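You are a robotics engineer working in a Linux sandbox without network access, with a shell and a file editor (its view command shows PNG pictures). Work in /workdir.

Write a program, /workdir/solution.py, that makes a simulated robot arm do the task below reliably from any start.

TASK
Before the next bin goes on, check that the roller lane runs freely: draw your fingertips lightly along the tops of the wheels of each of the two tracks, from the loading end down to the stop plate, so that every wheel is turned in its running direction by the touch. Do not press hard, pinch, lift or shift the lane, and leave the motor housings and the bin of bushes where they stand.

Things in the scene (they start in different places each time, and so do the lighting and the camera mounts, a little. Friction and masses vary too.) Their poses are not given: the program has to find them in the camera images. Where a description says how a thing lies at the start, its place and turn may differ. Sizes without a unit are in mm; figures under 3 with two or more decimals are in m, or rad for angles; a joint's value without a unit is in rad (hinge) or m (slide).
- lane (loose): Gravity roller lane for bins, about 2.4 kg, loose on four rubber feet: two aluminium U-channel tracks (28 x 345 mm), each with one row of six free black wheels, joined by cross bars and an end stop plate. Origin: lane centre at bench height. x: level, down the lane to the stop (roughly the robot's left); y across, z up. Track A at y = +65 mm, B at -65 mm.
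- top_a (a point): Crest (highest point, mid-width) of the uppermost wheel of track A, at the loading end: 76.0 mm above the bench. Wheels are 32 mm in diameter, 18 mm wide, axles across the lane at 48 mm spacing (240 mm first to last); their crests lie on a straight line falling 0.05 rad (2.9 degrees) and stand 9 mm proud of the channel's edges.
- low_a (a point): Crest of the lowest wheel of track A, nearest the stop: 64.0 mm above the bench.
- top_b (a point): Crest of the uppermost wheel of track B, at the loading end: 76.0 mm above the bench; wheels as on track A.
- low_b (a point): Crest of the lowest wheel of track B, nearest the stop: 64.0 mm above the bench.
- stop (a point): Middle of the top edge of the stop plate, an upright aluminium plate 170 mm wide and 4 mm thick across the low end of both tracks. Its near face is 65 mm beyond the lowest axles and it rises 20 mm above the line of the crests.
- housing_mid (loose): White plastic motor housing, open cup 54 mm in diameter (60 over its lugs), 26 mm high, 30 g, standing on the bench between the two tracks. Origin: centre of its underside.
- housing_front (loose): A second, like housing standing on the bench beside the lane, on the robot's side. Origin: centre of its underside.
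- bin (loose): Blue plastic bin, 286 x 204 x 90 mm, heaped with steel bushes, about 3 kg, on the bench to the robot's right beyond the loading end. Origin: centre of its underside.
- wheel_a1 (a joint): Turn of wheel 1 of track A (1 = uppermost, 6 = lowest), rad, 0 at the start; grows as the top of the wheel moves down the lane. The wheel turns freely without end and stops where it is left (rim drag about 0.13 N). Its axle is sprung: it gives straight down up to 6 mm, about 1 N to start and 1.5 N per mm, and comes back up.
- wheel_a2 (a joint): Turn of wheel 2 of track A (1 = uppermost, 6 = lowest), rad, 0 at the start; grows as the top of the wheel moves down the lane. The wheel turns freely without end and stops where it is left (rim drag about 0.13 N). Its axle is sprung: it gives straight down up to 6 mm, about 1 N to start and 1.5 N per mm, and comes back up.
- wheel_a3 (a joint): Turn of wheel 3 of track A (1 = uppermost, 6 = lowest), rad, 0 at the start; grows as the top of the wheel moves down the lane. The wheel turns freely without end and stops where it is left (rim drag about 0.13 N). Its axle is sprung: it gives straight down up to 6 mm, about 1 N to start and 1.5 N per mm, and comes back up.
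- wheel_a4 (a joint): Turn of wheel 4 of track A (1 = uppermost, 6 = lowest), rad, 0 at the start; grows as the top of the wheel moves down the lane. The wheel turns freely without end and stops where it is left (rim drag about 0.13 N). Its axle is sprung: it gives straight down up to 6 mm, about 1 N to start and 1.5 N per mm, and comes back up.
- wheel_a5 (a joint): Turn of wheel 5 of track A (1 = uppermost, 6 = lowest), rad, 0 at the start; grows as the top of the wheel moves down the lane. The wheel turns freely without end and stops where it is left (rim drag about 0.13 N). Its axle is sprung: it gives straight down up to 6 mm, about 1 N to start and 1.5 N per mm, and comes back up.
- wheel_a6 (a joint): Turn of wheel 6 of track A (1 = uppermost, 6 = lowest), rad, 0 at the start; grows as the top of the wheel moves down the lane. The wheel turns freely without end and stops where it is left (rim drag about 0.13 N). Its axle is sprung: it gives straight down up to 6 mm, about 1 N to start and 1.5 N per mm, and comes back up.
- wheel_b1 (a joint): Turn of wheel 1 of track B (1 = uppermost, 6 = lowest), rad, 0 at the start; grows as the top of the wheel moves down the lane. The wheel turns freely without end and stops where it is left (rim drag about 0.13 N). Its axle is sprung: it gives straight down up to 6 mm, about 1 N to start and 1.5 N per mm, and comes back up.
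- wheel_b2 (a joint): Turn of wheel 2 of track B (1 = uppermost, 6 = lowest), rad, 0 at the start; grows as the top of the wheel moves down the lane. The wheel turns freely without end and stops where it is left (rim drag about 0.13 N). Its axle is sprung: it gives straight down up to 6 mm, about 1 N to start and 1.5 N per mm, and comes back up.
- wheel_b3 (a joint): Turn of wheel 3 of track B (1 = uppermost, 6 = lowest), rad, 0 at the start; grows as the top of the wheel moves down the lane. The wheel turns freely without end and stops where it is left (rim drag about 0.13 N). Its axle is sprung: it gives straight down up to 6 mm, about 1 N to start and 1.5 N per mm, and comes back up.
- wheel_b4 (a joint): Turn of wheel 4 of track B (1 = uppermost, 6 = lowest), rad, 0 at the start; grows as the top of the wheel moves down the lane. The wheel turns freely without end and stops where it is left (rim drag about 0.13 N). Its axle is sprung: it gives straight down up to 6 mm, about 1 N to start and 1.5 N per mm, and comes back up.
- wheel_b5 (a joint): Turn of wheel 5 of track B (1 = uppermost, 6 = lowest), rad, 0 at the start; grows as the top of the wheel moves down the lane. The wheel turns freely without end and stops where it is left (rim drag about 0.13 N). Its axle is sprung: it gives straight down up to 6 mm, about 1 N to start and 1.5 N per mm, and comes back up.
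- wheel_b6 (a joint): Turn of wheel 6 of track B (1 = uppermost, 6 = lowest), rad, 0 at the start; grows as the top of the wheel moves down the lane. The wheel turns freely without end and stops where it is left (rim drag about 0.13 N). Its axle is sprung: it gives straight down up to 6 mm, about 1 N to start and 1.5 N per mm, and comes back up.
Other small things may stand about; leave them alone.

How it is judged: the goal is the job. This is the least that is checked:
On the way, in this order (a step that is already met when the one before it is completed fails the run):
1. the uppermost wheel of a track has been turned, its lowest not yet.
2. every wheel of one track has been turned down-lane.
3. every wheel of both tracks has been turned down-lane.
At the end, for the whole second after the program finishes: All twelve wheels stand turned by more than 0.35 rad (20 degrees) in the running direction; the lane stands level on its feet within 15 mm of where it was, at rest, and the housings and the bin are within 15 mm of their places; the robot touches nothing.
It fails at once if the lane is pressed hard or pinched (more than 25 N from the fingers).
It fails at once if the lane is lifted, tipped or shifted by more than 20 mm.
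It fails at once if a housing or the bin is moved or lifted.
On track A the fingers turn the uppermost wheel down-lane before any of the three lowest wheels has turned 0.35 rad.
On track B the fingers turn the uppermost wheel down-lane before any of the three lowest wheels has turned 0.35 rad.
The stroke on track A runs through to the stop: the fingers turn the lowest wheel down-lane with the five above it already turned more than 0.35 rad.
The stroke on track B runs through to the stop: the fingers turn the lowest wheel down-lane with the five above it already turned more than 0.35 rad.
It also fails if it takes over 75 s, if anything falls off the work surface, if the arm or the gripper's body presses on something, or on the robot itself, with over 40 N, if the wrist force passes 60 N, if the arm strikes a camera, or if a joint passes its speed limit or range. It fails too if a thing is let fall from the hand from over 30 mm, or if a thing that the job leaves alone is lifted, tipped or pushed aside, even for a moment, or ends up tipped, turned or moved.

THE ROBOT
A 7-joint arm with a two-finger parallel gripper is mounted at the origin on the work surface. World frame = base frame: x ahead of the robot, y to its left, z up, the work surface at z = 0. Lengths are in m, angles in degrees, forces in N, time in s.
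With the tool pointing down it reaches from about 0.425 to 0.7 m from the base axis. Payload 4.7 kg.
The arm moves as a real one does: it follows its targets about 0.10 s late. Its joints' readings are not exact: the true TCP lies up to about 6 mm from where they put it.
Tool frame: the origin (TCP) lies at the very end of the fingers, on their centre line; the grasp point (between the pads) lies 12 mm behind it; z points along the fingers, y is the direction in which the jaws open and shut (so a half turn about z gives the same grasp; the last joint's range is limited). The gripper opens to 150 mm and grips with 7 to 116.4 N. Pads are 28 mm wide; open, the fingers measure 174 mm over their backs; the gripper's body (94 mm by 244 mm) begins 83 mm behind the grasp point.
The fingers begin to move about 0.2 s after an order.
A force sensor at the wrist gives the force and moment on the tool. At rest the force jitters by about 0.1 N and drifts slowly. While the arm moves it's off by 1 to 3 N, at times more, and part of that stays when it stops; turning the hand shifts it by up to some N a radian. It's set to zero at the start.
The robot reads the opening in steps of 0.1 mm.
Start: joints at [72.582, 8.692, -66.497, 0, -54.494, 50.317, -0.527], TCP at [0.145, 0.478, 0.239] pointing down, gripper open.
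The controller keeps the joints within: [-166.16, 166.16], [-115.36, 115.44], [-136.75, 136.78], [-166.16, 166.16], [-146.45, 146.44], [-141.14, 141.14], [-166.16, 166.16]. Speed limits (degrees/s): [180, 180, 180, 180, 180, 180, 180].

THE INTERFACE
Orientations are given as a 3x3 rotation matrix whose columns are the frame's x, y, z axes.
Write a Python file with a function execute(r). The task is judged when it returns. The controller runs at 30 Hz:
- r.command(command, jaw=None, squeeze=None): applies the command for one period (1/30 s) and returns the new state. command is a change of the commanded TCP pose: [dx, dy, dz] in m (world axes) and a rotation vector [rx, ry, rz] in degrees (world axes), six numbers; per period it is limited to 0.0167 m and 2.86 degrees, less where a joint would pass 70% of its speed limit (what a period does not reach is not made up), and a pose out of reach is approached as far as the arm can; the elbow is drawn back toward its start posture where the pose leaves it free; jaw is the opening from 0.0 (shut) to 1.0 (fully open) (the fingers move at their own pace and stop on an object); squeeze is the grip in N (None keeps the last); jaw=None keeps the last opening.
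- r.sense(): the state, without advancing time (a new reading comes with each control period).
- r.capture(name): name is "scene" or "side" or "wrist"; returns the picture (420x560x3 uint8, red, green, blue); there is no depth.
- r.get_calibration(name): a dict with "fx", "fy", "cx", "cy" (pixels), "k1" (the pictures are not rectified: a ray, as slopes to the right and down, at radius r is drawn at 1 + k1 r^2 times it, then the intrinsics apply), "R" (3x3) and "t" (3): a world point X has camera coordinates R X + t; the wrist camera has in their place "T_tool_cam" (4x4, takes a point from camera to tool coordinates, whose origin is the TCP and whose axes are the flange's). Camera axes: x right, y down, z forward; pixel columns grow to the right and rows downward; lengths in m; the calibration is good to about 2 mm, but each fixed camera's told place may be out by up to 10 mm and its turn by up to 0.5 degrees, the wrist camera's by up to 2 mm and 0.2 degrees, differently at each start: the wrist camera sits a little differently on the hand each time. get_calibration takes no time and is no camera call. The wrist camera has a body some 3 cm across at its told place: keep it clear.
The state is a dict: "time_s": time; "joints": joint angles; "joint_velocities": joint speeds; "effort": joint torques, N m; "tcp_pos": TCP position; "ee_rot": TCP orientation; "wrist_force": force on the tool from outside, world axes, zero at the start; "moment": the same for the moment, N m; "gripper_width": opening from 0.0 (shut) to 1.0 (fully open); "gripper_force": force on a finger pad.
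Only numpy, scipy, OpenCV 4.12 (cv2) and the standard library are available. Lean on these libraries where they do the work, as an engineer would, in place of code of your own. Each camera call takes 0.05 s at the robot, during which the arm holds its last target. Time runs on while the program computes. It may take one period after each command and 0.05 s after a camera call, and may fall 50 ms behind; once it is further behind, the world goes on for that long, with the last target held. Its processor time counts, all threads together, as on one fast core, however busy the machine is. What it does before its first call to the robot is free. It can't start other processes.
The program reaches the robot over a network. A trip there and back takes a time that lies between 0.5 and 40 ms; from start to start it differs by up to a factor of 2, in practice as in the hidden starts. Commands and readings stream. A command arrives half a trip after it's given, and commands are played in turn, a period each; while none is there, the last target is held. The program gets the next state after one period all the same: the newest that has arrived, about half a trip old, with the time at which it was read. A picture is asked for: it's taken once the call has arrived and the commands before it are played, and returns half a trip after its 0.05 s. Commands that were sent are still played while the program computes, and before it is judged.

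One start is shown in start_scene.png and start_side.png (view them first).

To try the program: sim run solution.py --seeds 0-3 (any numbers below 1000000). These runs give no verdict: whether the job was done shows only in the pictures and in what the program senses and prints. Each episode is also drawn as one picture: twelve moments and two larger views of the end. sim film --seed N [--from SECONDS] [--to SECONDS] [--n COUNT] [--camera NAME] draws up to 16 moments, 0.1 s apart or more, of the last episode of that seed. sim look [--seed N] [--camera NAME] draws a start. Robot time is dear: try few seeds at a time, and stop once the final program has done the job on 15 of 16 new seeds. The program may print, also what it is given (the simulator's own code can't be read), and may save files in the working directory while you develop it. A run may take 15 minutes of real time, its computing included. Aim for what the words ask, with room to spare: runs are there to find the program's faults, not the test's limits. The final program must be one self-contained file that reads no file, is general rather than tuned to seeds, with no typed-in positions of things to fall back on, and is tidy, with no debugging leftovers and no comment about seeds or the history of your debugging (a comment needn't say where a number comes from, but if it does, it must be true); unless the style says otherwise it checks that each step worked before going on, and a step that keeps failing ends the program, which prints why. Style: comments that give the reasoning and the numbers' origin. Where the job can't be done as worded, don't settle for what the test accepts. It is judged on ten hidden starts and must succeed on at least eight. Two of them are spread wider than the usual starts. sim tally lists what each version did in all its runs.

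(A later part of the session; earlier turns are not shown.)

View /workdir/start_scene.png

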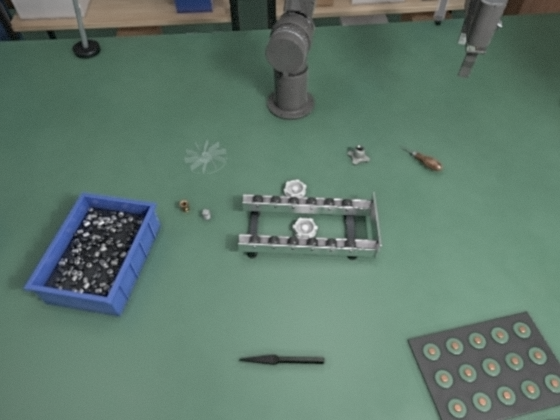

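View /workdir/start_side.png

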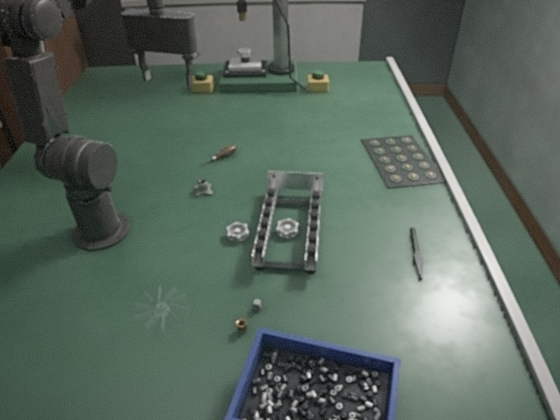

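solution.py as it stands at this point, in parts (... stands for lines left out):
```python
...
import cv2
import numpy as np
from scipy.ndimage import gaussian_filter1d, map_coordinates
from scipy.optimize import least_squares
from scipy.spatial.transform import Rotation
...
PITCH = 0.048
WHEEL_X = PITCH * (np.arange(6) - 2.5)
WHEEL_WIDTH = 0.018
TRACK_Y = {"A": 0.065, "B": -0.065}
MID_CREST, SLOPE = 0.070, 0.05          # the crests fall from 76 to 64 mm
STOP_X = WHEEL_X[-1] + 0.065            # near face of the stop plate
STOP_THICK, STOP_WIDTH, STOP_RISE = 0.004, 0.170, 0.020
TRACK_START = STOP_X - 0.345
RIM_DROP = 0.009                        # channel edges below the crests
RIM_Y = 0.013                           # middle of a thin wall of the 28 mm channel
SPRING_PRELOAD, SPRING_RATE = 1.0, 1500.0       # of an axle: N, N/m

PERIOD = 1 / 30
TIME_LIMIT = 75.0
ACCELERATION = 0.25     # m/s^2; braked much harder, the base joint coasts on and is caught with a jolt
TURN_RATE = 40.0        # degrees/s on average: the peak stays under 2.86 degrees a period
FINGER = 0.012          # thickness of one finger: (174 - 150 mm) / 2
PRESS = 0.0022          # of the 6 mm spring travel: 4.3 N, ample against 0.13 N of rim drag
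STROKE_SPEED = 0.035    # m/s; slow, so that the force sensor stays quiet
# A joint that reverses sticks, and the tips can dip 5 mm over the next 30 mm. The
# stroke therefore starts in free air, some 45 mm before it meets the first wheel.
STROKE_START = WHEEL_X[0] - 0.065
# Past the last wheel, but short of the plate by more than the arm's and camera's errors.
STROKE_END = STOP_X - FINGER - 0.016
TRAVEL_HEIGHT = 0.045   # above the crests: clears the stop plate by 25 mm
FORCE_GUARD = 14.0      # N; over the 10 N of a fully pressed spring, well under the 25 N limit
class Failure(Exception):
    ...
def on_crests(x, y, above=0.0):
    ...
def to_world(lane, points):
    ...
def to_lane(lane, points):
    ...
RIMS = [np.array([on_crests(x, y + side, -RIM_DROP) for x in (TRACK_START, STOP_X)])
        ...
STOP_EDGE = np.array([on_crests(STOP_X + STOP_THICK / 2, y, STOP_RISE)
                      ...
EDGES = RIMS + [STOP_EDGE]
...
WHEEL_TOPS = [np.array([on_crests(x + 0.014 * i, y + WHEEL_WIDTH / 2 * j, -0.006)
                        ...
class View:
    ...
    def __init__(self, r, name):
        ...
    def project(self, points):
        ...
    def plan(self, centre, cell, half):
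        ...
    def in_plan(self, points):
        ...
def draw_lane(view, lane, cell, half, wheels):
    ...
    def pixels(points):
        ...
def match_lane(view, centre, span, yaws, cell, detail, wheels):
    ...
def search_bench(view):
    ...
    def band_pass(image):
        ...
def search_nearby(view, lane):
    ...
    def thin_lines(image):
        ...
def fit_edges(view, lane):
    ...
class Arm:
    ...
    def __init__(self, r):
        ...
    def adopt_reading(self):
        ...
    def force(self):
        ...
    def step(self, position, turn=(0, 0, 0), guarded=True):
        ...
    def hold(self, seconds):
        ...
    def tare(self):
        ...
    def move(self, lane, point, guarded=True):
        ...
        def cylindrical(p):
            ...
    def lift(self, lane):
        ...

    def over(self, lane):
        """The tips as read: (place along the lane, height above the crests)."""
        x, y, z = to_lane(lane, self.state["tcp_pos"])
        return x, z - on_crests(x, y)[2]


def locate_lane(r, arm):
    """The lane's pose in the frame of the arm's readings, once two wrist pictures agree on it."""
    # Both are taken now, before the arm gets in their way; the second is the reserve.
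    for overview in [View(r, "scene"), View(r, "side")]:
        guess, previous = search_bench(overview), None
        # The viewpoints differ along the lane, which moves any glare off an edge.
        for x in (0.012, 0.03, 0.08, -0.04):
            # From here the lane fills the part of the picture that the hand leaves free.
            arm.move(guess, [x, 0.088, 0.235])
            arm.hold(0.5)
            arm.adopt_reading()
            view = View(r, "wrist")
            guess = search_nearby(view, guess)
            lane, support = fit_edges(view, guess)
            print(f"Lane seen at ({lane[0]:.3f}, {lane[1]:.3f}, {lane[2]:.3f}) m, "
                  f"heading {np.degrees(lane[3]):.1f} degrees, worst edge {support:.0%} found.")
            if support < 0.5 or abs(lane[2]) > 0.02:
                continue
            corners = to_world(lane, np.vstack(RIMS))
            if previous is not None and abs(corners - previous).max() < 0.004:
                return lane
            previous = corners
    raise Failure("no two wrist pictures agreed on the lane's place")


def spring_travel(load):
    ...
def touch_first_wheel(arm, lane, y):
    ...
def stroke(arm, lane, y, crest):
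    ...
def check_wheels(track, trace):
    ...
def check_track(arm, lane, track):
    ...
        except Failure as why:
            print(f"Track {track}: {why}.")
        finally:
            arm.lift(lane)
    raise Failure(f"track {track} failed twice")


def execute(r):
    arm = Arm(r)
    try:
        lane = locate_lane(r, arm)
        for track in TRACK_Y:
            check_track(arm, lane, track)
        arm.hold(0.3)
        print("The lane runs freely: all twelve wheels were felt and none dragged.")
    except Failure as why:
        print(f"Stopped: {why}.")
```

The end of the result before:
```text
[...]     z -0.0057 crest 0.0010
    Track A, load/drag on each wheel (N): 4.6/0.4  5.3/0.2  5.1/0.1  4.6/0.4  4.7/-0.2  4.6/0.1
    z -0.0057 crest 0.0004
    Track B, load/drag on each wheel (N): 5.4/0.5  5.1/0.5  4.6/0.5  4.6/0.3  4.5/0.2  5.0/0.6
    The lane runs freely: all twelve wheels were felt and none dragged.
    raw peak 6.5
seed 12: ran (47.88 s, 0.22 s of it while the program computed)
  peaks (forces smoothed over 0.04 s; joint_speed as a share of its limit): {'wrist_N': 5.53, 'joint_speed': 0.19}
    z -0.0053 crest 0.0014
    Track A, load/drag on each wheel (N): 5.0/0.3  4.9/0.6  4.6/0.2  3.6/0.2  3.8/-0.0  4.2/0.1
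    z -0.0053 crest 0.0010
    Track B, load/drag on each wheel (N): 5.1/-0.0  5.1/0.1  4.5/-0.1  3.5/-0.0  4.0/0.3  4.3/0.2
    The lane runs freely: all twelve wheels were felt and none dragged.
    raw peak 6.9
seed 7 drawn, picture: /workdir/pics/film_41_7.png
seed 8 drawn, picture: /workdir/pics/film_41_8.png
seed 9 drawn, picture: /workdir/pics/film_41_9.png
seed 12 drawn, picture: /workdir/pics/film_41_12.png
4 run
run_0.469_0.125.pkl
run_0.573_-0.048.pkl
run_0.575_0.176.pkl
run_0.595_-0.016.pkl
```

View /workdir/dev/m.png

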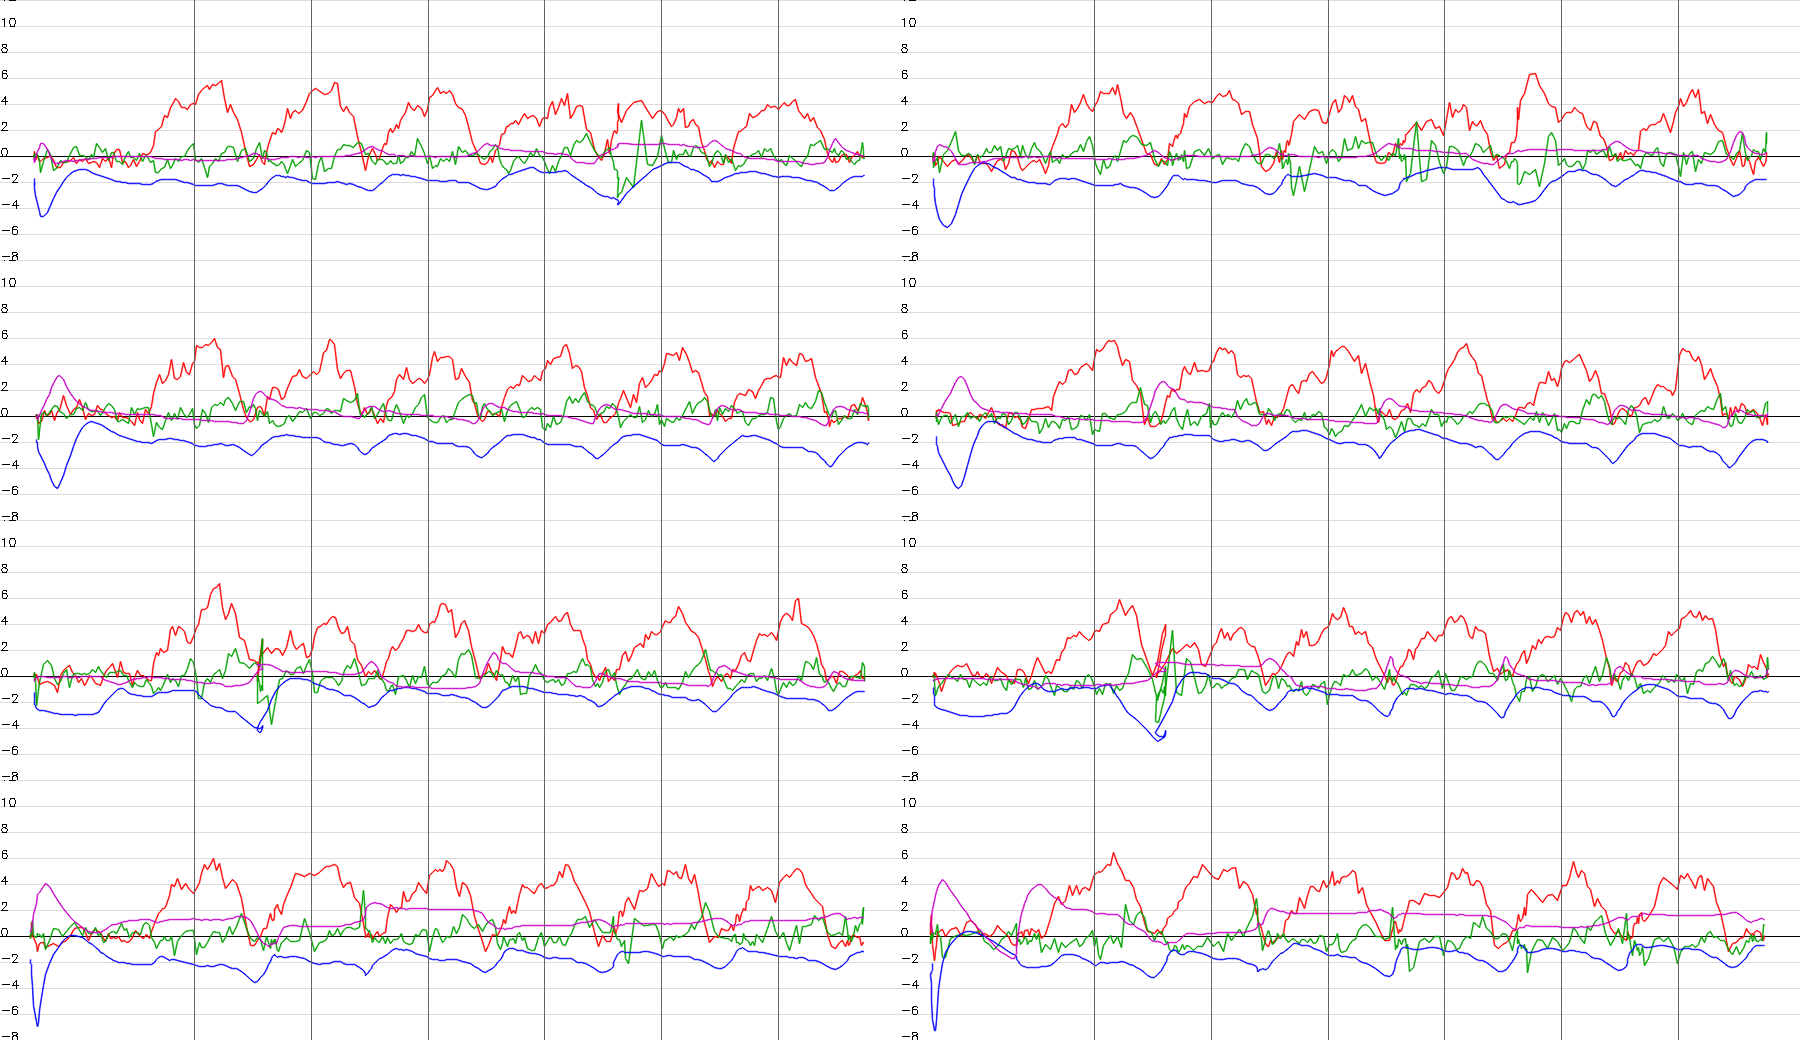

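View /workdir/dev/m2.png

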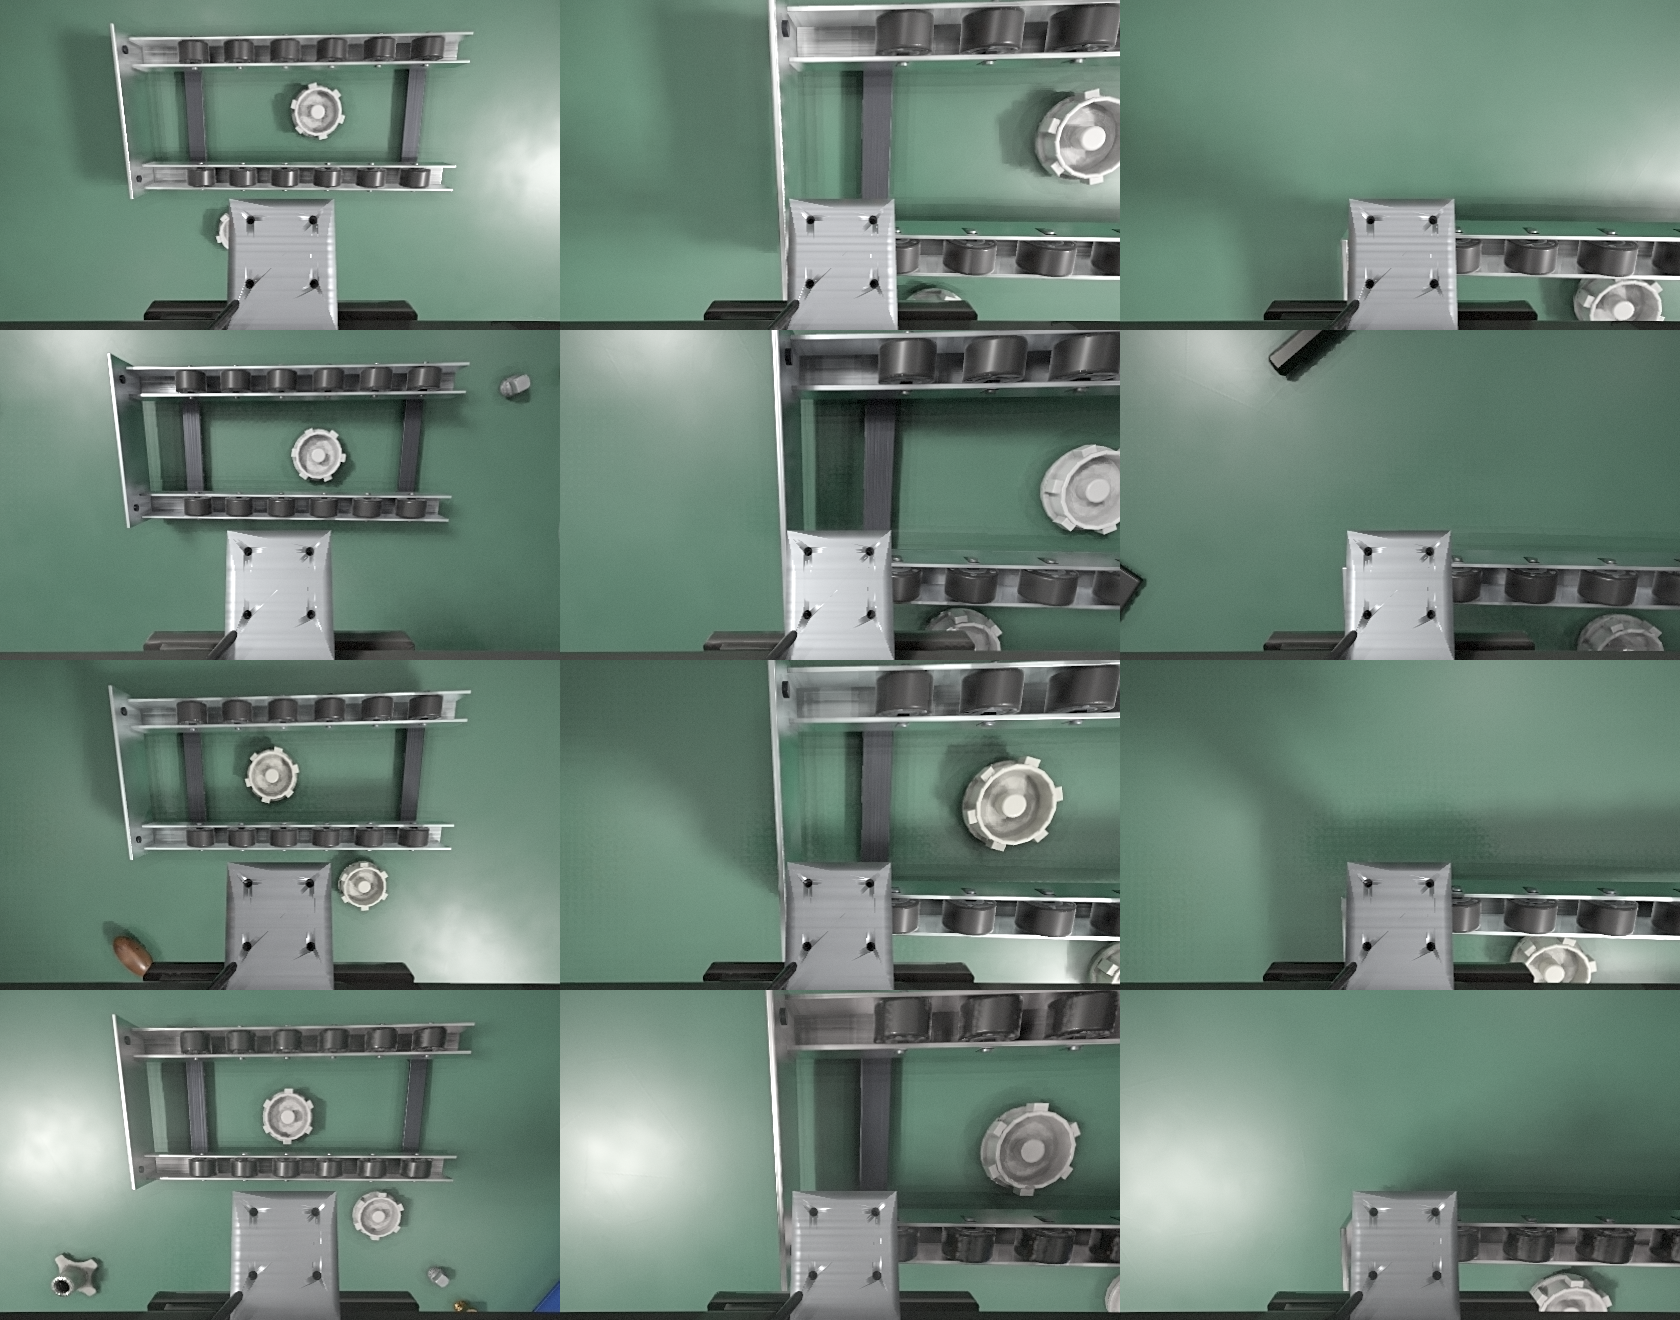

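```bash
cd /workdir; python3 - <<'E'
s=open('solution.py').read()
def rep(a,b):
    global s
    assert s.count(a)==1,a
    s=s.replace(a,b)
rep("PRESS = 0.0022          # of the 6 mm spring travel: 4.3 N","PRESS = 0.0025          # of the 6 mm spring travel: under 5 N")
a=s.index("            # From here the lane fills"); b=s.index("            if support < 0.5")
s=s[:a]+"            guess, lane, support = look(r, arm, guess, x)\n"+s[b:]
rep("            guess, lane, support = look(r, arm, guess, x)\n            if support < 0.5 or abs(lane[2]) > 0.02:\n",
    "            lane, trusted = look(r, arm, lane, x)\n            if not trusted:\n")
rep("guess, previous = search_bench","lane, previous = search_bench")
rep("def locate_lane(",'''def look(r, arm, guess, x):
    """Measure the lane from above its place `x`: (pose, whether to trust it)."""
    # From here the lane fills the part of the picture that the hand leaves free.
    arm.move(guess, [x, 0.088, 0.235])
    arm.hold(0.5)
    arm.adopt_reading()
    view = View(r, "wrist")
    match = search_nearby(view, guess)
    lane, support = fit_edges(view, match)
    # The lane stands on the bench: a height far beyond the arm's error means a false fit.
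    if support < 0.5 or abs(lane[2]) > 0.02:
        print(f"Poor view of the lane: worst edge {support:.0%} found, height off by {1000 * lane[2]:.0f} mm.")
        return match, False
    return lane, True


def apart(lane, other):
    """The largest distance between the tracks' ends in two lane poses."""
    ends = np.vstack(RIMS)
    return np.linalg.norm(to_world(lane, ends) - to_world(other, ends), axis=1).max()


def locate_lane(''')
rep("""            corners = to_world(lane, np.vstack(RIMS))
            if previous is not None and abs(corners - previous).max() < 0.004:
                return lane
            previous = corners
""","""            if previous is not None and apart(lane, previous) < 0.005:
                return lane
            previous = lane
""")
rep("def execute(r):",'''def check_lane_stayed(r, arm, lane):
    """Draw back to the viewpoint and measure the lane again."""
    if arm.state["time_s"] + 5 > TIME_LIMIT:
        raise Failure("no time left to check that the lane stayed in place")
    now, trusted = look(r, arm, lane, 0.03)
    if not trusted:
        raise Failure("could not confirm that the lane stayed in place")
    shift = apart(lane, now)
    if shift > 0.010:
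        raise Failure(f"the lane has shifted by {1000 * shift:.0f} mm")
    print(f"The lane stands within {1000 * shift:.1f} mm of where it was.")


def execute(r):''')
rep("        arm.hold(0.3)\n","        check_lane_stayed(r, arm, lane)\n")
rep("        lane = locate_lane(r, arm)\n","""        lane = locate_lane(r, arm)
        print(f"Lane at ({lane[0]:.3f}, {lane[1]:.3f}) m, heading {np.degrees(lane[3]):.0f} degrees.")
""")
open('solution.py','w').write(s)
E
cat solution.py; sim run solution.py --seeds 1000-1007 | grep -v printed
```

```text
"""Check a roller lane by drawing the shut fingertips along both rows of wheels.

A fixed camera finds the lane roughly and the wrist camera finely. On each track
the fingers then touch the uppermost wheel to learn its height, back off, and run
down to the stop with the wheels' springs slightly compressed. The wrist force
must show a bump at every wheel, without the drag of a wheel that does not roll.
"""
import cv2
import numpy as np
from scipy.ndimage import gaussian_filter1d, map_coordinates
from scipy.optimize import least_squares
from scipy.spatial.transform import Rotation

# The lane, from the task's description (m). The lane frame used here has its
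# origin on the bench under the middle of the twelve wheels, x down the lane.
PITCH = 0.048
WHEEL_X = PITCH * (np.arange(6) - 2.5)
WHEEL_WIDTH = 0.018
TRACK_Y = {"A": 0.065, "B": -0.065}
MID_CREST, SLOPE = 0.070, 0.05          # the crests fall from 76 to 64 mm
STOP_X = WHEEL_X[-1] + 0.065            # near face of the stop plate
STOP_THICK, STOP_WIDTH, STOP_RISE = 0.004, 0.170, 0.020
TRACK_START = STOP_X - 0.345
RIM_DROP = 0.009                        # channel edges below the crests
RIM_Y = 0.013                           # middle of a thin wall of the 28 mm channel
SPRING_PRELOAD, SPRING_RATE = 1.0, 1500.0       # of an axle: N, N/m

PERIOD = 1 / 30
TIME_LIMIT = 75.0
ACCELERATION = 0.25     # m/s^2; braked much harder, the base joint coasts on and is caught with a jolt
TURN_RATE = 40.0        # degrees/s on average: the peak stays under 2.86 degrees a period
FINGER = 0.012          # thickness of one finger: (174 - 150 mm) / 2
PRESS = 0.0025          # of the 6 mm spring travel: under 5 N, ample against 0.13 N of rim drag
STROKE_SPEED = 0.035    # m/s; slow, so that the force sensor stays quiet
# A joint that reverses sticks, and the tips can dip 5 mm over the next 30 mm. The
# stroke therefore starts in free air, some 45 mm before it meets the first wheel.
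STROKE_START = WHEEL_X[0] - 0.065
# Past the last wheel, but short of the plate by more than the arm's and camera's errors.
STROKE_END = STOP_X - FINGER - 0.016
TRAVEL_HEIGHT = 0.045   # above the crests: clears the stop plate by 25 mm
FORCE_GUARD = 14.0      # N; over the 10 N of a fully pressed spring, well under the 25 N limit


class Failure(Exception):
    """A step did not work; the message says why."""


def on_crests(x, y, above=0.0):
    """Lane-frame point at a given height above the plane of the crests."""
    return np.array([x, y, MID_CREST - SLOPE * x + above])


def to_world(lane, points):
    """Lane-frame points in the world, for a lane pose (x, y, z, yaw)."""
    return Rotation.from_euler("z", lane[3]).apply(points) + lane[:3]


def to_lane(lane, points):
    return Rotation.from_euler("z", -lane[3]).apply(points - lane[:3])


# The five bare aluminium edges that show from above as thin bright lines.
RIMS = [np.array([on_crests(x, y + side, -RIM_DROP) for x in (TRACK_START, STOP_X)])
        for y in TRACK_Y.values() for side in (-RIM_Y, RIM_Y)]
STOP_EDGE = np.array([on_crests(STOP_X + STOP_THICK / 2, y, STOP_RISE)
                      for y in (-STOP_WIDTH / 2, STOP_WIDTH / 2)])
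EDGES = RIMS + [STOP_EDGE]
# The part of each wheel that stands proud of the channel (a 28 mm chord).
WHEEL_TOPS = [np.array([on_crests(x + 0.014 * i, y + WHEEL_WIDTH / 2 * j, -0.006)
                        for i, j in ((-1, -1), (1, -1), (1, 1), (-1, 1))])
              for y in TRACK_Y.values() for x in WHEEL_X]


class View:
    """One picture, as log brightness, with the camera that took it."""

    def __init__(self, r, name):
        grey = cv2.cvtColor(r.capture(name), cv2.COLOR_RGB2GRAY)
        # In the logarithm a contrast does not depend on the light's strength.
        self.image = np.log(grey.astype(np.float32) + 10)
        cal = r.get_calibration(name)
        self.K = np.array([[cal["fx"], 0, cal["cx"]], [0, cal["fy"], cal["cy"]], [0, 0, 1]])
        self.distortion = np.array([cal["k1"], 0, 0, 0])
        if name == "wrist":
            state, mount = r.sense(), np.asarray(cal["T_tool_cam"])
            self.R = (state["ee_rot"] @ mount[:3, :3]).T
            self.t = -self.R @ (state["tcp_pos"] + state["ee_rot"] @ mount[:3, 3])
        else:
            self.R, self.t = np.asarray(cal["R"]), np.asarray(cal["t"])

    def project(self, points):
        in_camera = points @ self.R.T + self.t
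        return cv2.projectPoints(in_camera, np.zeros(3), np.zeros(3), self.K, self.distortion)[0][:, 0]

    def plan(self, centre, cell, half):
        """Top view at the crests' mean height: columns along world x, rows along
        y, reaching `half` cells to each side of `centre`."""
        corner = np.append(centre - half * cell, MID_CREST)
        cell_to_ray = np.column_stack([cell * self.R[:, :2], self.R @ corner + self.t])
        maps = cv2.initUndistortRectifyMap(self.K, self.distortion, np.linalg.inv(cell_to_ray),
                                           np.eye(3), (2 * half + 1,) * 2, cv2.CV_32FC1)
        return cv2.remap(self.image, *maps, cv2.INTER_LINEAR, borderMode=cv2.BORDER_REPLICATE)

    def in_plan(self, points):
        """Where world points appear in the top view, parallax included (m)."""
        eye = -self.R.T @ self.t
        rays = points - eye
        return eye[:2] + rays[:, :2] * (MID_CREST - eye[2]) / rays[:, 2:]


def draw_lane(view, lane, cell, half, wheels):
    """The lane as the top view would show it: edges +1 and, if asked for, wheels -1."""
    zoom = 3                            # drawn larger, as the edges are at most a cell wide
    size = 2 * half + 1
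    drawing = np.zeros((zoom * size,) * 2, np.float32)

    def pixels(points):
        cells = (view.in_plan(to_world(lane, points)) - lane[:2]) / cell + half
        return np.int32(zoom * (cells + 0.5))

    cv2.polylines(drawing, [pixels(edge) for edge in EDGES], False, 1, 2)
    if wheels:
        cv2.fillPoly(drawing, [pixels(top) for top in WHEEL_TOPS], -1)
    return cv2.resize(drawing, (size, size), interpolation=cv2.INTER_AREA)


def match_lane(view, centre, span, yaws, cell, detail, wheels):
    """Pose within `span` of `centre` at which picture and drawing agree best,
    both seen through the filter `detail`."""
    half, steps = int(0.23 / cell), int(span / cell)    # the stop's corners lie 0.21 m out
    # Clipped, so that a few glints cannot outweigh the pattern as a whole.
    plan = np.clip(detail(view.plan(centre, cell, half + steps)), -0.3, 0.3)
    matches = []
    for yaw in yaws:
        template = detail(draw_lane(view, np.r_[centre, 0, yaw], cell, half, wheels))
        _, score, _, at = cv2.minMaxLoc(cv2.matchTemplate(plan, template, cv2.TM_CCORR))
        matches.append((score / abs(template).sum(), *(centre + cell * (np.array(at) - steps)), 0, yaw))
    return np.array(max(matches)[1:])


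def search_bench(view):
    """Rough lane pose from a fixed camera: anywhere around the middle of the
    arm's reach (0.425 to 0.7 m), within 80 degrees of the robot's left."""
    def band_pass(image):
        # Glare and shadows on the bench are much broader than a wheel's 4-cell radius.
        return cv2.GaussianBlur(image, (0, 0), 0.7) - cv2.GaussianBlur(image, (0, 0), 4)

    return match_lane(view, np.array([(0.425 + 0.7) / 2, 0]), 0.35, np.radians(np.arange(10, 171, 2.5)),
                      0.004, band_pass, wheels=True)


def search_nearby(view, lane):
    """Lane pose from a wrist picture, even if the rough one is a whole wheel out.

    The wheels are left out: from above, the shaded gaps are as dark as they are.
    """
    def thin_lines(image):
        return cv2.GaussianBlur(cv2.morphologyEx(image, cv2.MORPH_TOPHAT, np.ones((5, 5))), (0, 0), 1)

    return match_lane(view, lane[:2], 0.09, lane[3] + np.radians(np.arange(-7, 8)),
                      0.002, thin_lines, wheels=False)


def fit_edges(view, lane):
    """Refine a lane pose on the five bright edges in a wrist picture.

    Returns the pose and the share of the worst edge that was found within 1.5 mm
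    of it. The height is fitted too, or the arm's height error would scale the lane.
    """
    along = np.linspace(0.05, 0.95, 24)[:, None]
    model = np.vstack([a + along * (b - a) for a, b in EDGES])
    normals = np.repeat([[0, 1, 0]] * len(RIMS) + [[1, 0, 0]], len(along), axis=0)
    for reach in (0.010, 0.004):        # under half the 26 mm between a track's two rims
        offsets = np.arange(-reach - 0.004, reach + 0.004, 0.0004)
        probes = model[:, None] + offsets[:, None] * normals[:, None]
        pixels = view.project(to_world(lane, probes.reshape(-1, 3))).reshape(len(model), -1, 2)
        profile = map_coordinates(view.image, [pixels[..., 1], pixels[..., 0]], order=1, mode="nearest")
        profile = gaussian_filter1d(profile, 1.5)
        # A line, unlike a step, is brighter than what lies 4 mm to both its sides.
        ridge = profile[:, 10:-10] - np.maximum(profile[:, :-20], profile[:, 20:])
        seen = ridge.max(axis=1) > 0.05
        found = pixels[np.arange(len(model)), ridge.argmax(axis=1) + 10]
        pixels_per_m = (pixels[:, -1] - pixels[:, 0]) / np.ptp(offsets)
        to_mm = 1000 * pixels_per_m / (pixels_per_m ** 2).sum(axis=1, keepdims=True)
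        fit = least_squares(lambda pose: seen * ((view.project(to_world(pose, model)) - found) * to_mm).sum(axis=1),
                            lane, loss="soft_l1", f_scale=0.5)
        lane = fit.x
    return lane, (seen & (abs(fit.fun) < 1.5)).reshape(len(EDGES), -1).mean(axis=1).min()


class Arm:
    """Absolute, force-guarded moves on top of the robot's incremental commands."""

    def __init__(self, r):
        self.r = r
        self.state = r.sense()
        self.force_zero = np.zeros(3)
        self.overloads = 0
        self.adopt_reading()

    def adopt_reading(self):
        """The commanded pose cannot be read; a settled arm's reading stands in for it."""
        self.position = np.array(self.state["tcp_pos"])
        self.rotation = Rotation.from_matrix(self.state["ee_rot"])

    @property
    def force(self):
        return self.state["wrist_force"] - self.force_zero

    def step(self, position, turn=(0, 0, 0), guarded=True):
        self.state = self.r.command(np.r_[position - self.position, turn], jaw=0.0, squeeze=10)
        self.position = position
        self.rotation = Rotation.from_rotvec(turn, degrees=True) * self.rotation
        # A jolt of the hand's own mass lasts one reading; a contact lasts longer.
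        self.overloads = self.overloads + 1 if np.linalg.norm(self.force) > FORCE_GUARD else 0
        if guarded and self.overloads >= 2:
            raise Failure(f"unexpected force of {np.linalg.norm(self.force):.0f} N")

    def hold(self, seconds):
        """Stand still; returns the mean force over the later half of the wait."""
        forces = []
        for _ in range(round(seconds / PERIOD)):
            self.step(self.position)
            forces.append(self.force)
        return np.mean(forces[len(forces) // 2:], axis=0)

    def tare(self):
        self.force_zero = self.force_zero + self.hold(0.5)

    def move(self, lane, point, guarded=True):
        """Go to a lane-frame point, fingers down and jaws along the lane.

        That lays the 28 mm wide tips across the 18 mm wide wheels. The path is an
        arc about the base, since a long straight one would pass too close to it.
        """
        def cylindrical(p):
            return np.array([np.hypot(p[0], p[1]), np.arctan2(p[1], p[0]), p[2]])

        goal = to_world(lane, point)
        rotation = Rotation.from_euler("yz", [np.pi, lane[3] - np.pi / 2])
        turn = (rotation * self.rotation.inv()).as_rotvec(degrees=True)
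        # A minimum-jerk move peaks at an acceleration of 5.77 distance / time^2.
        seconds = max(np.sqrt(5.77 * np.linalg.norm(goal - self.position) / ACCELERATION),
                      np.linalg.norm(turn) / TURN_RATE, 0.4)
        u = np.linspace(0, 1, round(seconds / PERIOD) + 1)
        progress = u ** 3 * (10 - 15 * u + 6 * u ** 2)
        start, end = cylindrical(self.position), cylindrical(goal)
        for done, share in zip(progress[1:], np.diff(progress)):
            radius, angle, z = start + done * (end - start)
            self.step(np.array([radius * np.cos(angle), radius * np.sin(angle), z]), share * turn, guarded)

    def lift(self, lane):
        """Straight up to the travel height; unguarded, as it is also the way out of a contact."""
        x, y, _ = to_lane(lane, self.position)
        self.move(lane, on_crests(x, y, TRAVEL_HEIGHT), guarded=False)

    def over(self, lane):
        """The tips as read: (place along the lane, height above the crests)."""
        x, y, z = to_lane(lane, self.state["tcp_pos"])
        return x, z - on_crests(x, y)[2]


def look(r, arm, guess, x):
    """Measure the lane from above its place `x`: (pose, whether to trust it)."""
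    # From here the lane fills the part of the picture that the hand leaves free.
    arm.move(guess, [x, 0.088, 0.235])
    arm.hold(0.5)
    arm.adopt_reading()
    view = View(r, "wrist")
    match = search_nearby(view, guess)
    lane, support = fit_edges(view, match)
    # The lane stands on the bench: a height far beyond the arm's error means a false fit.
    if support < 0.5 or abs(lane[2]) > 0.02:
        print(f"Poor view of the lane: worst edge {support:.0%} found, height off by {1000 * lane[2]:.0f} mm.")
        return match, False
    return lane, True


def apart(lane, other):
    """The largest distance between the tracks' ends in two lane poses."""
    ends = np.vstack(RIMS)
    return np.linalg.norm(to_world(lane, ends) - to_world(other, ends), axis=1).max()


def locate_lane(r, arm):
    """The lane's pose in the frame of the arm's readings, once two wrist pictures agree on it."""
    # Both are taken now, before the arm gets in their way; the second is the reserve.
    for overview in [View(r, "scene"), View(r, "side")]:
        lane, previous = search_bench(overview), None
        # The viewpoints differ along the lane, which moves any glare off an edge.
        for x in (0.012, 0.03, 0.08, -0.04):
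            lane, trusted = look(r, arm, lane, x)
            if not trusted:
                continue
            if previous is not None and apart(lane, previous) < 0.005:
                return lane
            previous = lane
    raise Failure("no two wrist pictures agreed on the lane's place")


def spring_travel(load):
    return max(load - SPRING_PRELOAD, 0) / SPRING_RATE


def touch_first_wheel(arm, lane, y):
    """How far above the camera's estimate the uppermost crest is felt (m)."""
    hover = on_crests(WHEEL_X[0], y, 0.012)
    arm.move(lane, on_crests(WHEEL_X[0], y, TRAVEL_HEIGHT))
    arm.move(lane, hover)
    arm.tare()
    loads = [0.0]
    while np.mean(loads[-3:]) < 2.5:
        # Any lower and the thing touched could be the channel's edge.
        if to_lane(lane, arm.position)[2] < on_crests(WHEEL_X[0], y, -RIM_DROP)[2]:
            raise Failure("no wheel felt at the loading end")
        arm.step(arm.position - [0, 0, 0.006 * PERIOD])     # 6 mm/s overruns by 1 mm
        loads.append(arm.force[2])
    load = arm.hold(0.4)[2]
    crest = arm.over(lane)[1] + spring_travel(load)
    arm.move(lane, hover)
    if load < 1.5 * SPRING_PRELOAD:
        raise Failure("the touch on the first wheel did not last")
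    return crest


def stroke(arm, lane, y, crest):
    """Draw the tips down one track. Returns rows of (x, load, drag)."""
    arm.move(lane, on_crests(STROKE_START, y, crest + 0.010))
    arm.move(lane, on_crests(STROKE_START, y, crest - PRESS))
    arm.tare()
    down_lane = np.array([np.cos(lane[3]), np.sin(lane[3]), 0])
    lowest = crest - 0.005              # with PRESS, still above the channel's edges
    trim, trace = 0.0, []
    for target in np.arange(STROKE_START, STROKE_END, STROKE_SPEED * PERIOD):
        arm.step(to_world(lane, on_crests(target, y, crest - PRESS + trim)))
        x, height = arm.over(lane)
        load = arm.force[2]
        trace.append((x, load, -arm.force @ down_lane))
        # The readings' height error changes along the lane. While the flat of the
        # tips is on a wheel (some 17 periods) its spring gauges that error anew.
        if abs(x - WHEEL_X).min() < FINGER - 0.002:
            crest = max(crest + 0.05 * (height + spring_travel(load) - crest), lowest)
        # Integral action against joint friction; 3/s is stable with the arm's 0.1 s lag.
        trim = np.clip(trim + 3 * PERIOD * (crest - PRESS - height), -0.004, 0.006)
    arm.hold(0.2)
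    return np.array(trace)


def check_wheels(track, trace):
    """Raise unless every wheel bore on the tips and rolled under them."""
    x, load, drag = trace.T
    smooth = gaussian_filter1d(load, 1)
    report = []
    for number, wheel in enumerate(WHEEL_X, 1):
        on_top, around = abs(x - wheel) < FINGER, abs(x - wheel) < 0.7 * PITCH
        if not on_top.any():
            raise Failure(f"wheel {number} was not reached")
        # Taken against the gaps beside the wheel, so sensor drift cannot pass for a touch.
        # The median shows contact over 12 mm or more, which rolls a wheel 0.75 rad.
        bump = np.median(load[on_top]) - smooth[around].min()
        resistance = np.mean(drag[on_top])
        if bump < 2 * SPRING_PRELOAD:
            raise Failure(f"wheel {number} was not felt ({bump:.1f} N)")
        # Tips that slide on a stuck wheel drag with a good part of their load.
        if resistance > max(0.5 * bump, 2.0):
            raise Failure(f"wheel {number} drags ({resistance:.1f} N under {bump:.1f} N)")
        report.append(f"{bump:.1f}/{resistance:.1f}")
    print(f"Track {track}, load/drag on each wheel (N): {'  '.join(report)}")


def check_track(arm, lane, track):
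    """Stroke a track from its top; if that fails, once more while there is time."""
    y = TRACK_Y[track]
    duration = (STROKE_END - STROKE_START) / STROKE_SPEED + 12      # with approach, touch and lift
    for _ in range(2):
        if arm.state["time_s"] + duration > TIME_LIMIT:
            raise Failure(f"no time left for track {track}")
        try:
            crest = touch_first_wheel(arm, lane, y)
            check_wheels(track, stroke(arm, lane, y, crest))
            return
        except Failure as why:
            print(f"Track {track}: {why}.")
        finally:
            arm.lift(lane)
    raise Failure(f"track {track} failed twice")


def check_lane_stayed(r, arm, lane):
    """Draw back to the viewpoint and measure the lane again."""
    if arm.state["time_s"] + 5 > TIME_LIMIT:
        raise Failure("no time left to check that the lane stayed in place")
    now, trusted = look(r, arm, lane, 0.03)
    if not trusted:
        raise Failure("could not confirm that the lane stayed in place")
    shift = apart(lane, now)
    if shift > 0.010:
        raise Failure(f"the lane has shifted by {1000 * shift:.0f} mm")
    print(f"The lane stands within {1000 * shift:.1f} mm of where it was.")


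def execute(r):
    arm = Arm(r)
    try:
        lane = locate_lane(r, arm)
        print(f"Lane at ({lane[0]:.3f}, {lane[1]:.3f}) m, heading {np.degrees(lane[3]):.0f} degrees.")
        for track in TRACK_Y:
            check_track(arm, lane, track)
        check_lane_stayed(r, arm, lane)
        print("The lane runs freely: all twelve wheels were felt and none dragged.")
    except Failure as why:
        print(f"Stopped: {why}.")
seed 1000: ran (50.45 s, 0.33 s of it while the program computed)
  peaks (forces smoothed over 0.04 s; joint_speed as a share of its limit): {'wrist_N': 6.48, 'joint_speed': 0.19}
    Lane at (0.592, 0.004) m, heading 57 degrees.
    Track A, load/drag on each wheel (N): 5.4/0.3  5.5/0.3  5.1/0.0  4.4/0.4  4.3/0.3  4.3/0.4
    Track B, load/drag on each wheel (N): 5.7/0.4  4.8/0.4  5.0/0.3  4.2/0.4  3.9/0.5  4.4/0.3
    The lane stands within 0.1 mm of where it was.
    The lane runs freely: all twelve wheels were felt and none dragged.
seed 1001: ran (50.03 s, 0.14 s of it while the program computed)
  peaks (forces smoothed over 0.04 s; joint_speed as a share of its limit): {'wrist_N': 6.08, 'joint_speed': 0.23}
    Lane at (0.518, -0.102) m, heading 78 degrees.
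    Track A, load/drag on each wheel (N): 5.5/0.5  4.9/0.3  5.5/0.5  4.3/0.7  3.8/0.5  5.3/0.7
    Track B, load/drag on each wheel (N): 5.5/0.2  5.3/-0.2  4.6/0.0  4.3/0.4  2.9/-0.0  4.1/0.3
    The lane stands within 0.1 mm of where it was.
    The lane runs freely: all twelve wheels were felt and none dragged.
seed 1002: ran (50.98 s, 0.29 s of it while the program computed)
  peaks (forces smoothed over 0.04 s; joint_speed as a share of its limit): {'wrist_N': 6.43, 'joint_speed': 0.22}
    Lane at (0.559, -0.133) m, heading 62 degrees.
    Track A, load/drag on each wheel (N): 4.1/0.2  3.5/0.1  4.1/0.2  4.5/0.2  4.3/0.3  4.4/0.3
    Track B, load/drag on each wheel (N): 3.0/0.5  2.4/-0.4  4.7/0.3  4.1/0.5  5.3/0.4  4.7/0.3
    The lane stands within 0.1 mm of where it was.
    The lane runs freely: all twelve wheels were felt and none dragged.
seed 1003: ran (50.28 s, 0.31 s of it while the program computed)
  peaks (forces smoothed over 0.04 s; joint_speed as a share of its limit): {'wrist_N': 6.89, 'joint_speed': 0.2}
    Lane at (0.582, -0.031) m, heading 80 degrees.
    Track A, load/drag on each wheel (N): 5.3/0.1  4.5/-0.4  6.7/-0.1  4.9/-0.1  4.0/0.2  4.4/0.0
    Track B, load/drag on each wheel (N): 5.1/0.4  4.6/-0.2  8.0/-0.0  4.5/-0.1  4.7/-0.2  4.7/0.0
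    The lane stands within 0.3 mm of where it was.
    The lane runs freely: all twelve wheels were felt and none dragged.
seed 1004: ran (50.77 s, 0.3 s of it while the program computed)
  peaks (forces smoothed over 0.04 s; joint_speed as a share of its limit): {'wrist_N': 5.97, 'joint_speed': 0.2}
    Lane at (0.592, 0.027) m, heading 93 degrees.
    Track A, load/drag on each wheel (N): 5.3/0.2  5.1/-0.3  5.2/0.2  3.6/-0.1  3.4/-0.5  4.7/0.4
    Track B, load/drag on each wheel (N): 5.2/0.1  5.6/0.4  4.7/-0.3  3.3/-0.1  4.5/0.0  5.0/0.3
    The lane stands within 0.1 mm of where it was.
    The lane runs freely: all twelve wheels were felt and none dragged.
seed 1005: ran (50.86 s, 0.3 s of it while the program computed)
  peaks (forces smoothed over 0.04 s; joint_speed as a share of its limit): {'wrist_N': 7.71, 'joint_speed': 0.19}
    Lane at (0.620, 0.097) m, heading 93 degrees.
    Track A, load/drag on each wheel (N): 5.7/0.4  5.1/-0.2  7.3/0.3  4.4/0.2  4.5/0.5  4.5/0.1
    Track B, load/drag on each wheel (N): 4.9/0.2  4.6/0.4  5.1/0.2  3.9/0.2  4.8/0.4  4.4/0.2
    The lane stands within 0.1 mm of where it was.
    The lane runs freely: all twelve wheels were felt and none dragged.
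seed 1006: ran (49.2 s, 0.33 s of it while the program computed)
  peaks (forces smoothed over 0.04 s; joint_speed as a share of its limit): {'wrist_N': 7.87, 'joint_speed': 0.19}
    Lane at (0.604, 0.063) m, heading 85 degrees.
    Track A, load/drag on each wheel (N): 5.5/0.3  7.1/0.6  4.0/0.4  3.9/0.4  4.2/0.4  4.3/0.2
    Track B, load/drag on each wheel (N): 5.5/0.2  7.6/0.4  3.6/0.3  4.2/0.1  3.9/0.0  5.0/0.2
    The lane stands within 0.3 mm of where it was.
    The lane runs freely: all twelve wheels were felt and none dragged.
seed 1007: ran (49.74 s, 0.29 s of it while the program computed)
  peaks (forces smoothed over 0.04 s; joint_speed as a share of its limit): {'wrist_N': 6.06, 'joint_speed': 0.19}
    Lane at (0.495, 0.094) m, heading 90 degrees.
    Track A, load/drag on each wheel (N): 5.9/0.0  4.2/-0.1  4.8/0.1  4.5/0.1  4.8/0.5  4.4/-0.1
    Track B, load/drag on each wheel (N): 5.6/0.5  3.0/-0.1  4.1/0.4  5.0/0.4  4.3/0.1  4.3/0.1
    The lane stands within 0.6 mm of where it was.
    The lane runs freely: all twelve wheels were felt and none dragged.
seed 1000 drawn, picture: /workdir/pics/film_49_1000.png
seed 1001 drawn, picture: /workdir/pics/film_49_1001.png
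seed 1002 drawn, picture: /workdir/pics/film_49_1002.png
seed 1003 drawn, picture: /workdir/pics/film_49_1003.png
seed 1004 drawn, picture: /workdir/pics/film_49_1004.png
seed 1005 drawn, picture: /workdir/pics/film_49_1005.png
seed 1006 drawn, picture: /workdir/pics/film_49_1006.png
seed 1007 drawn, picture: /workdir/pics/film_49_1007.png
8 run
```

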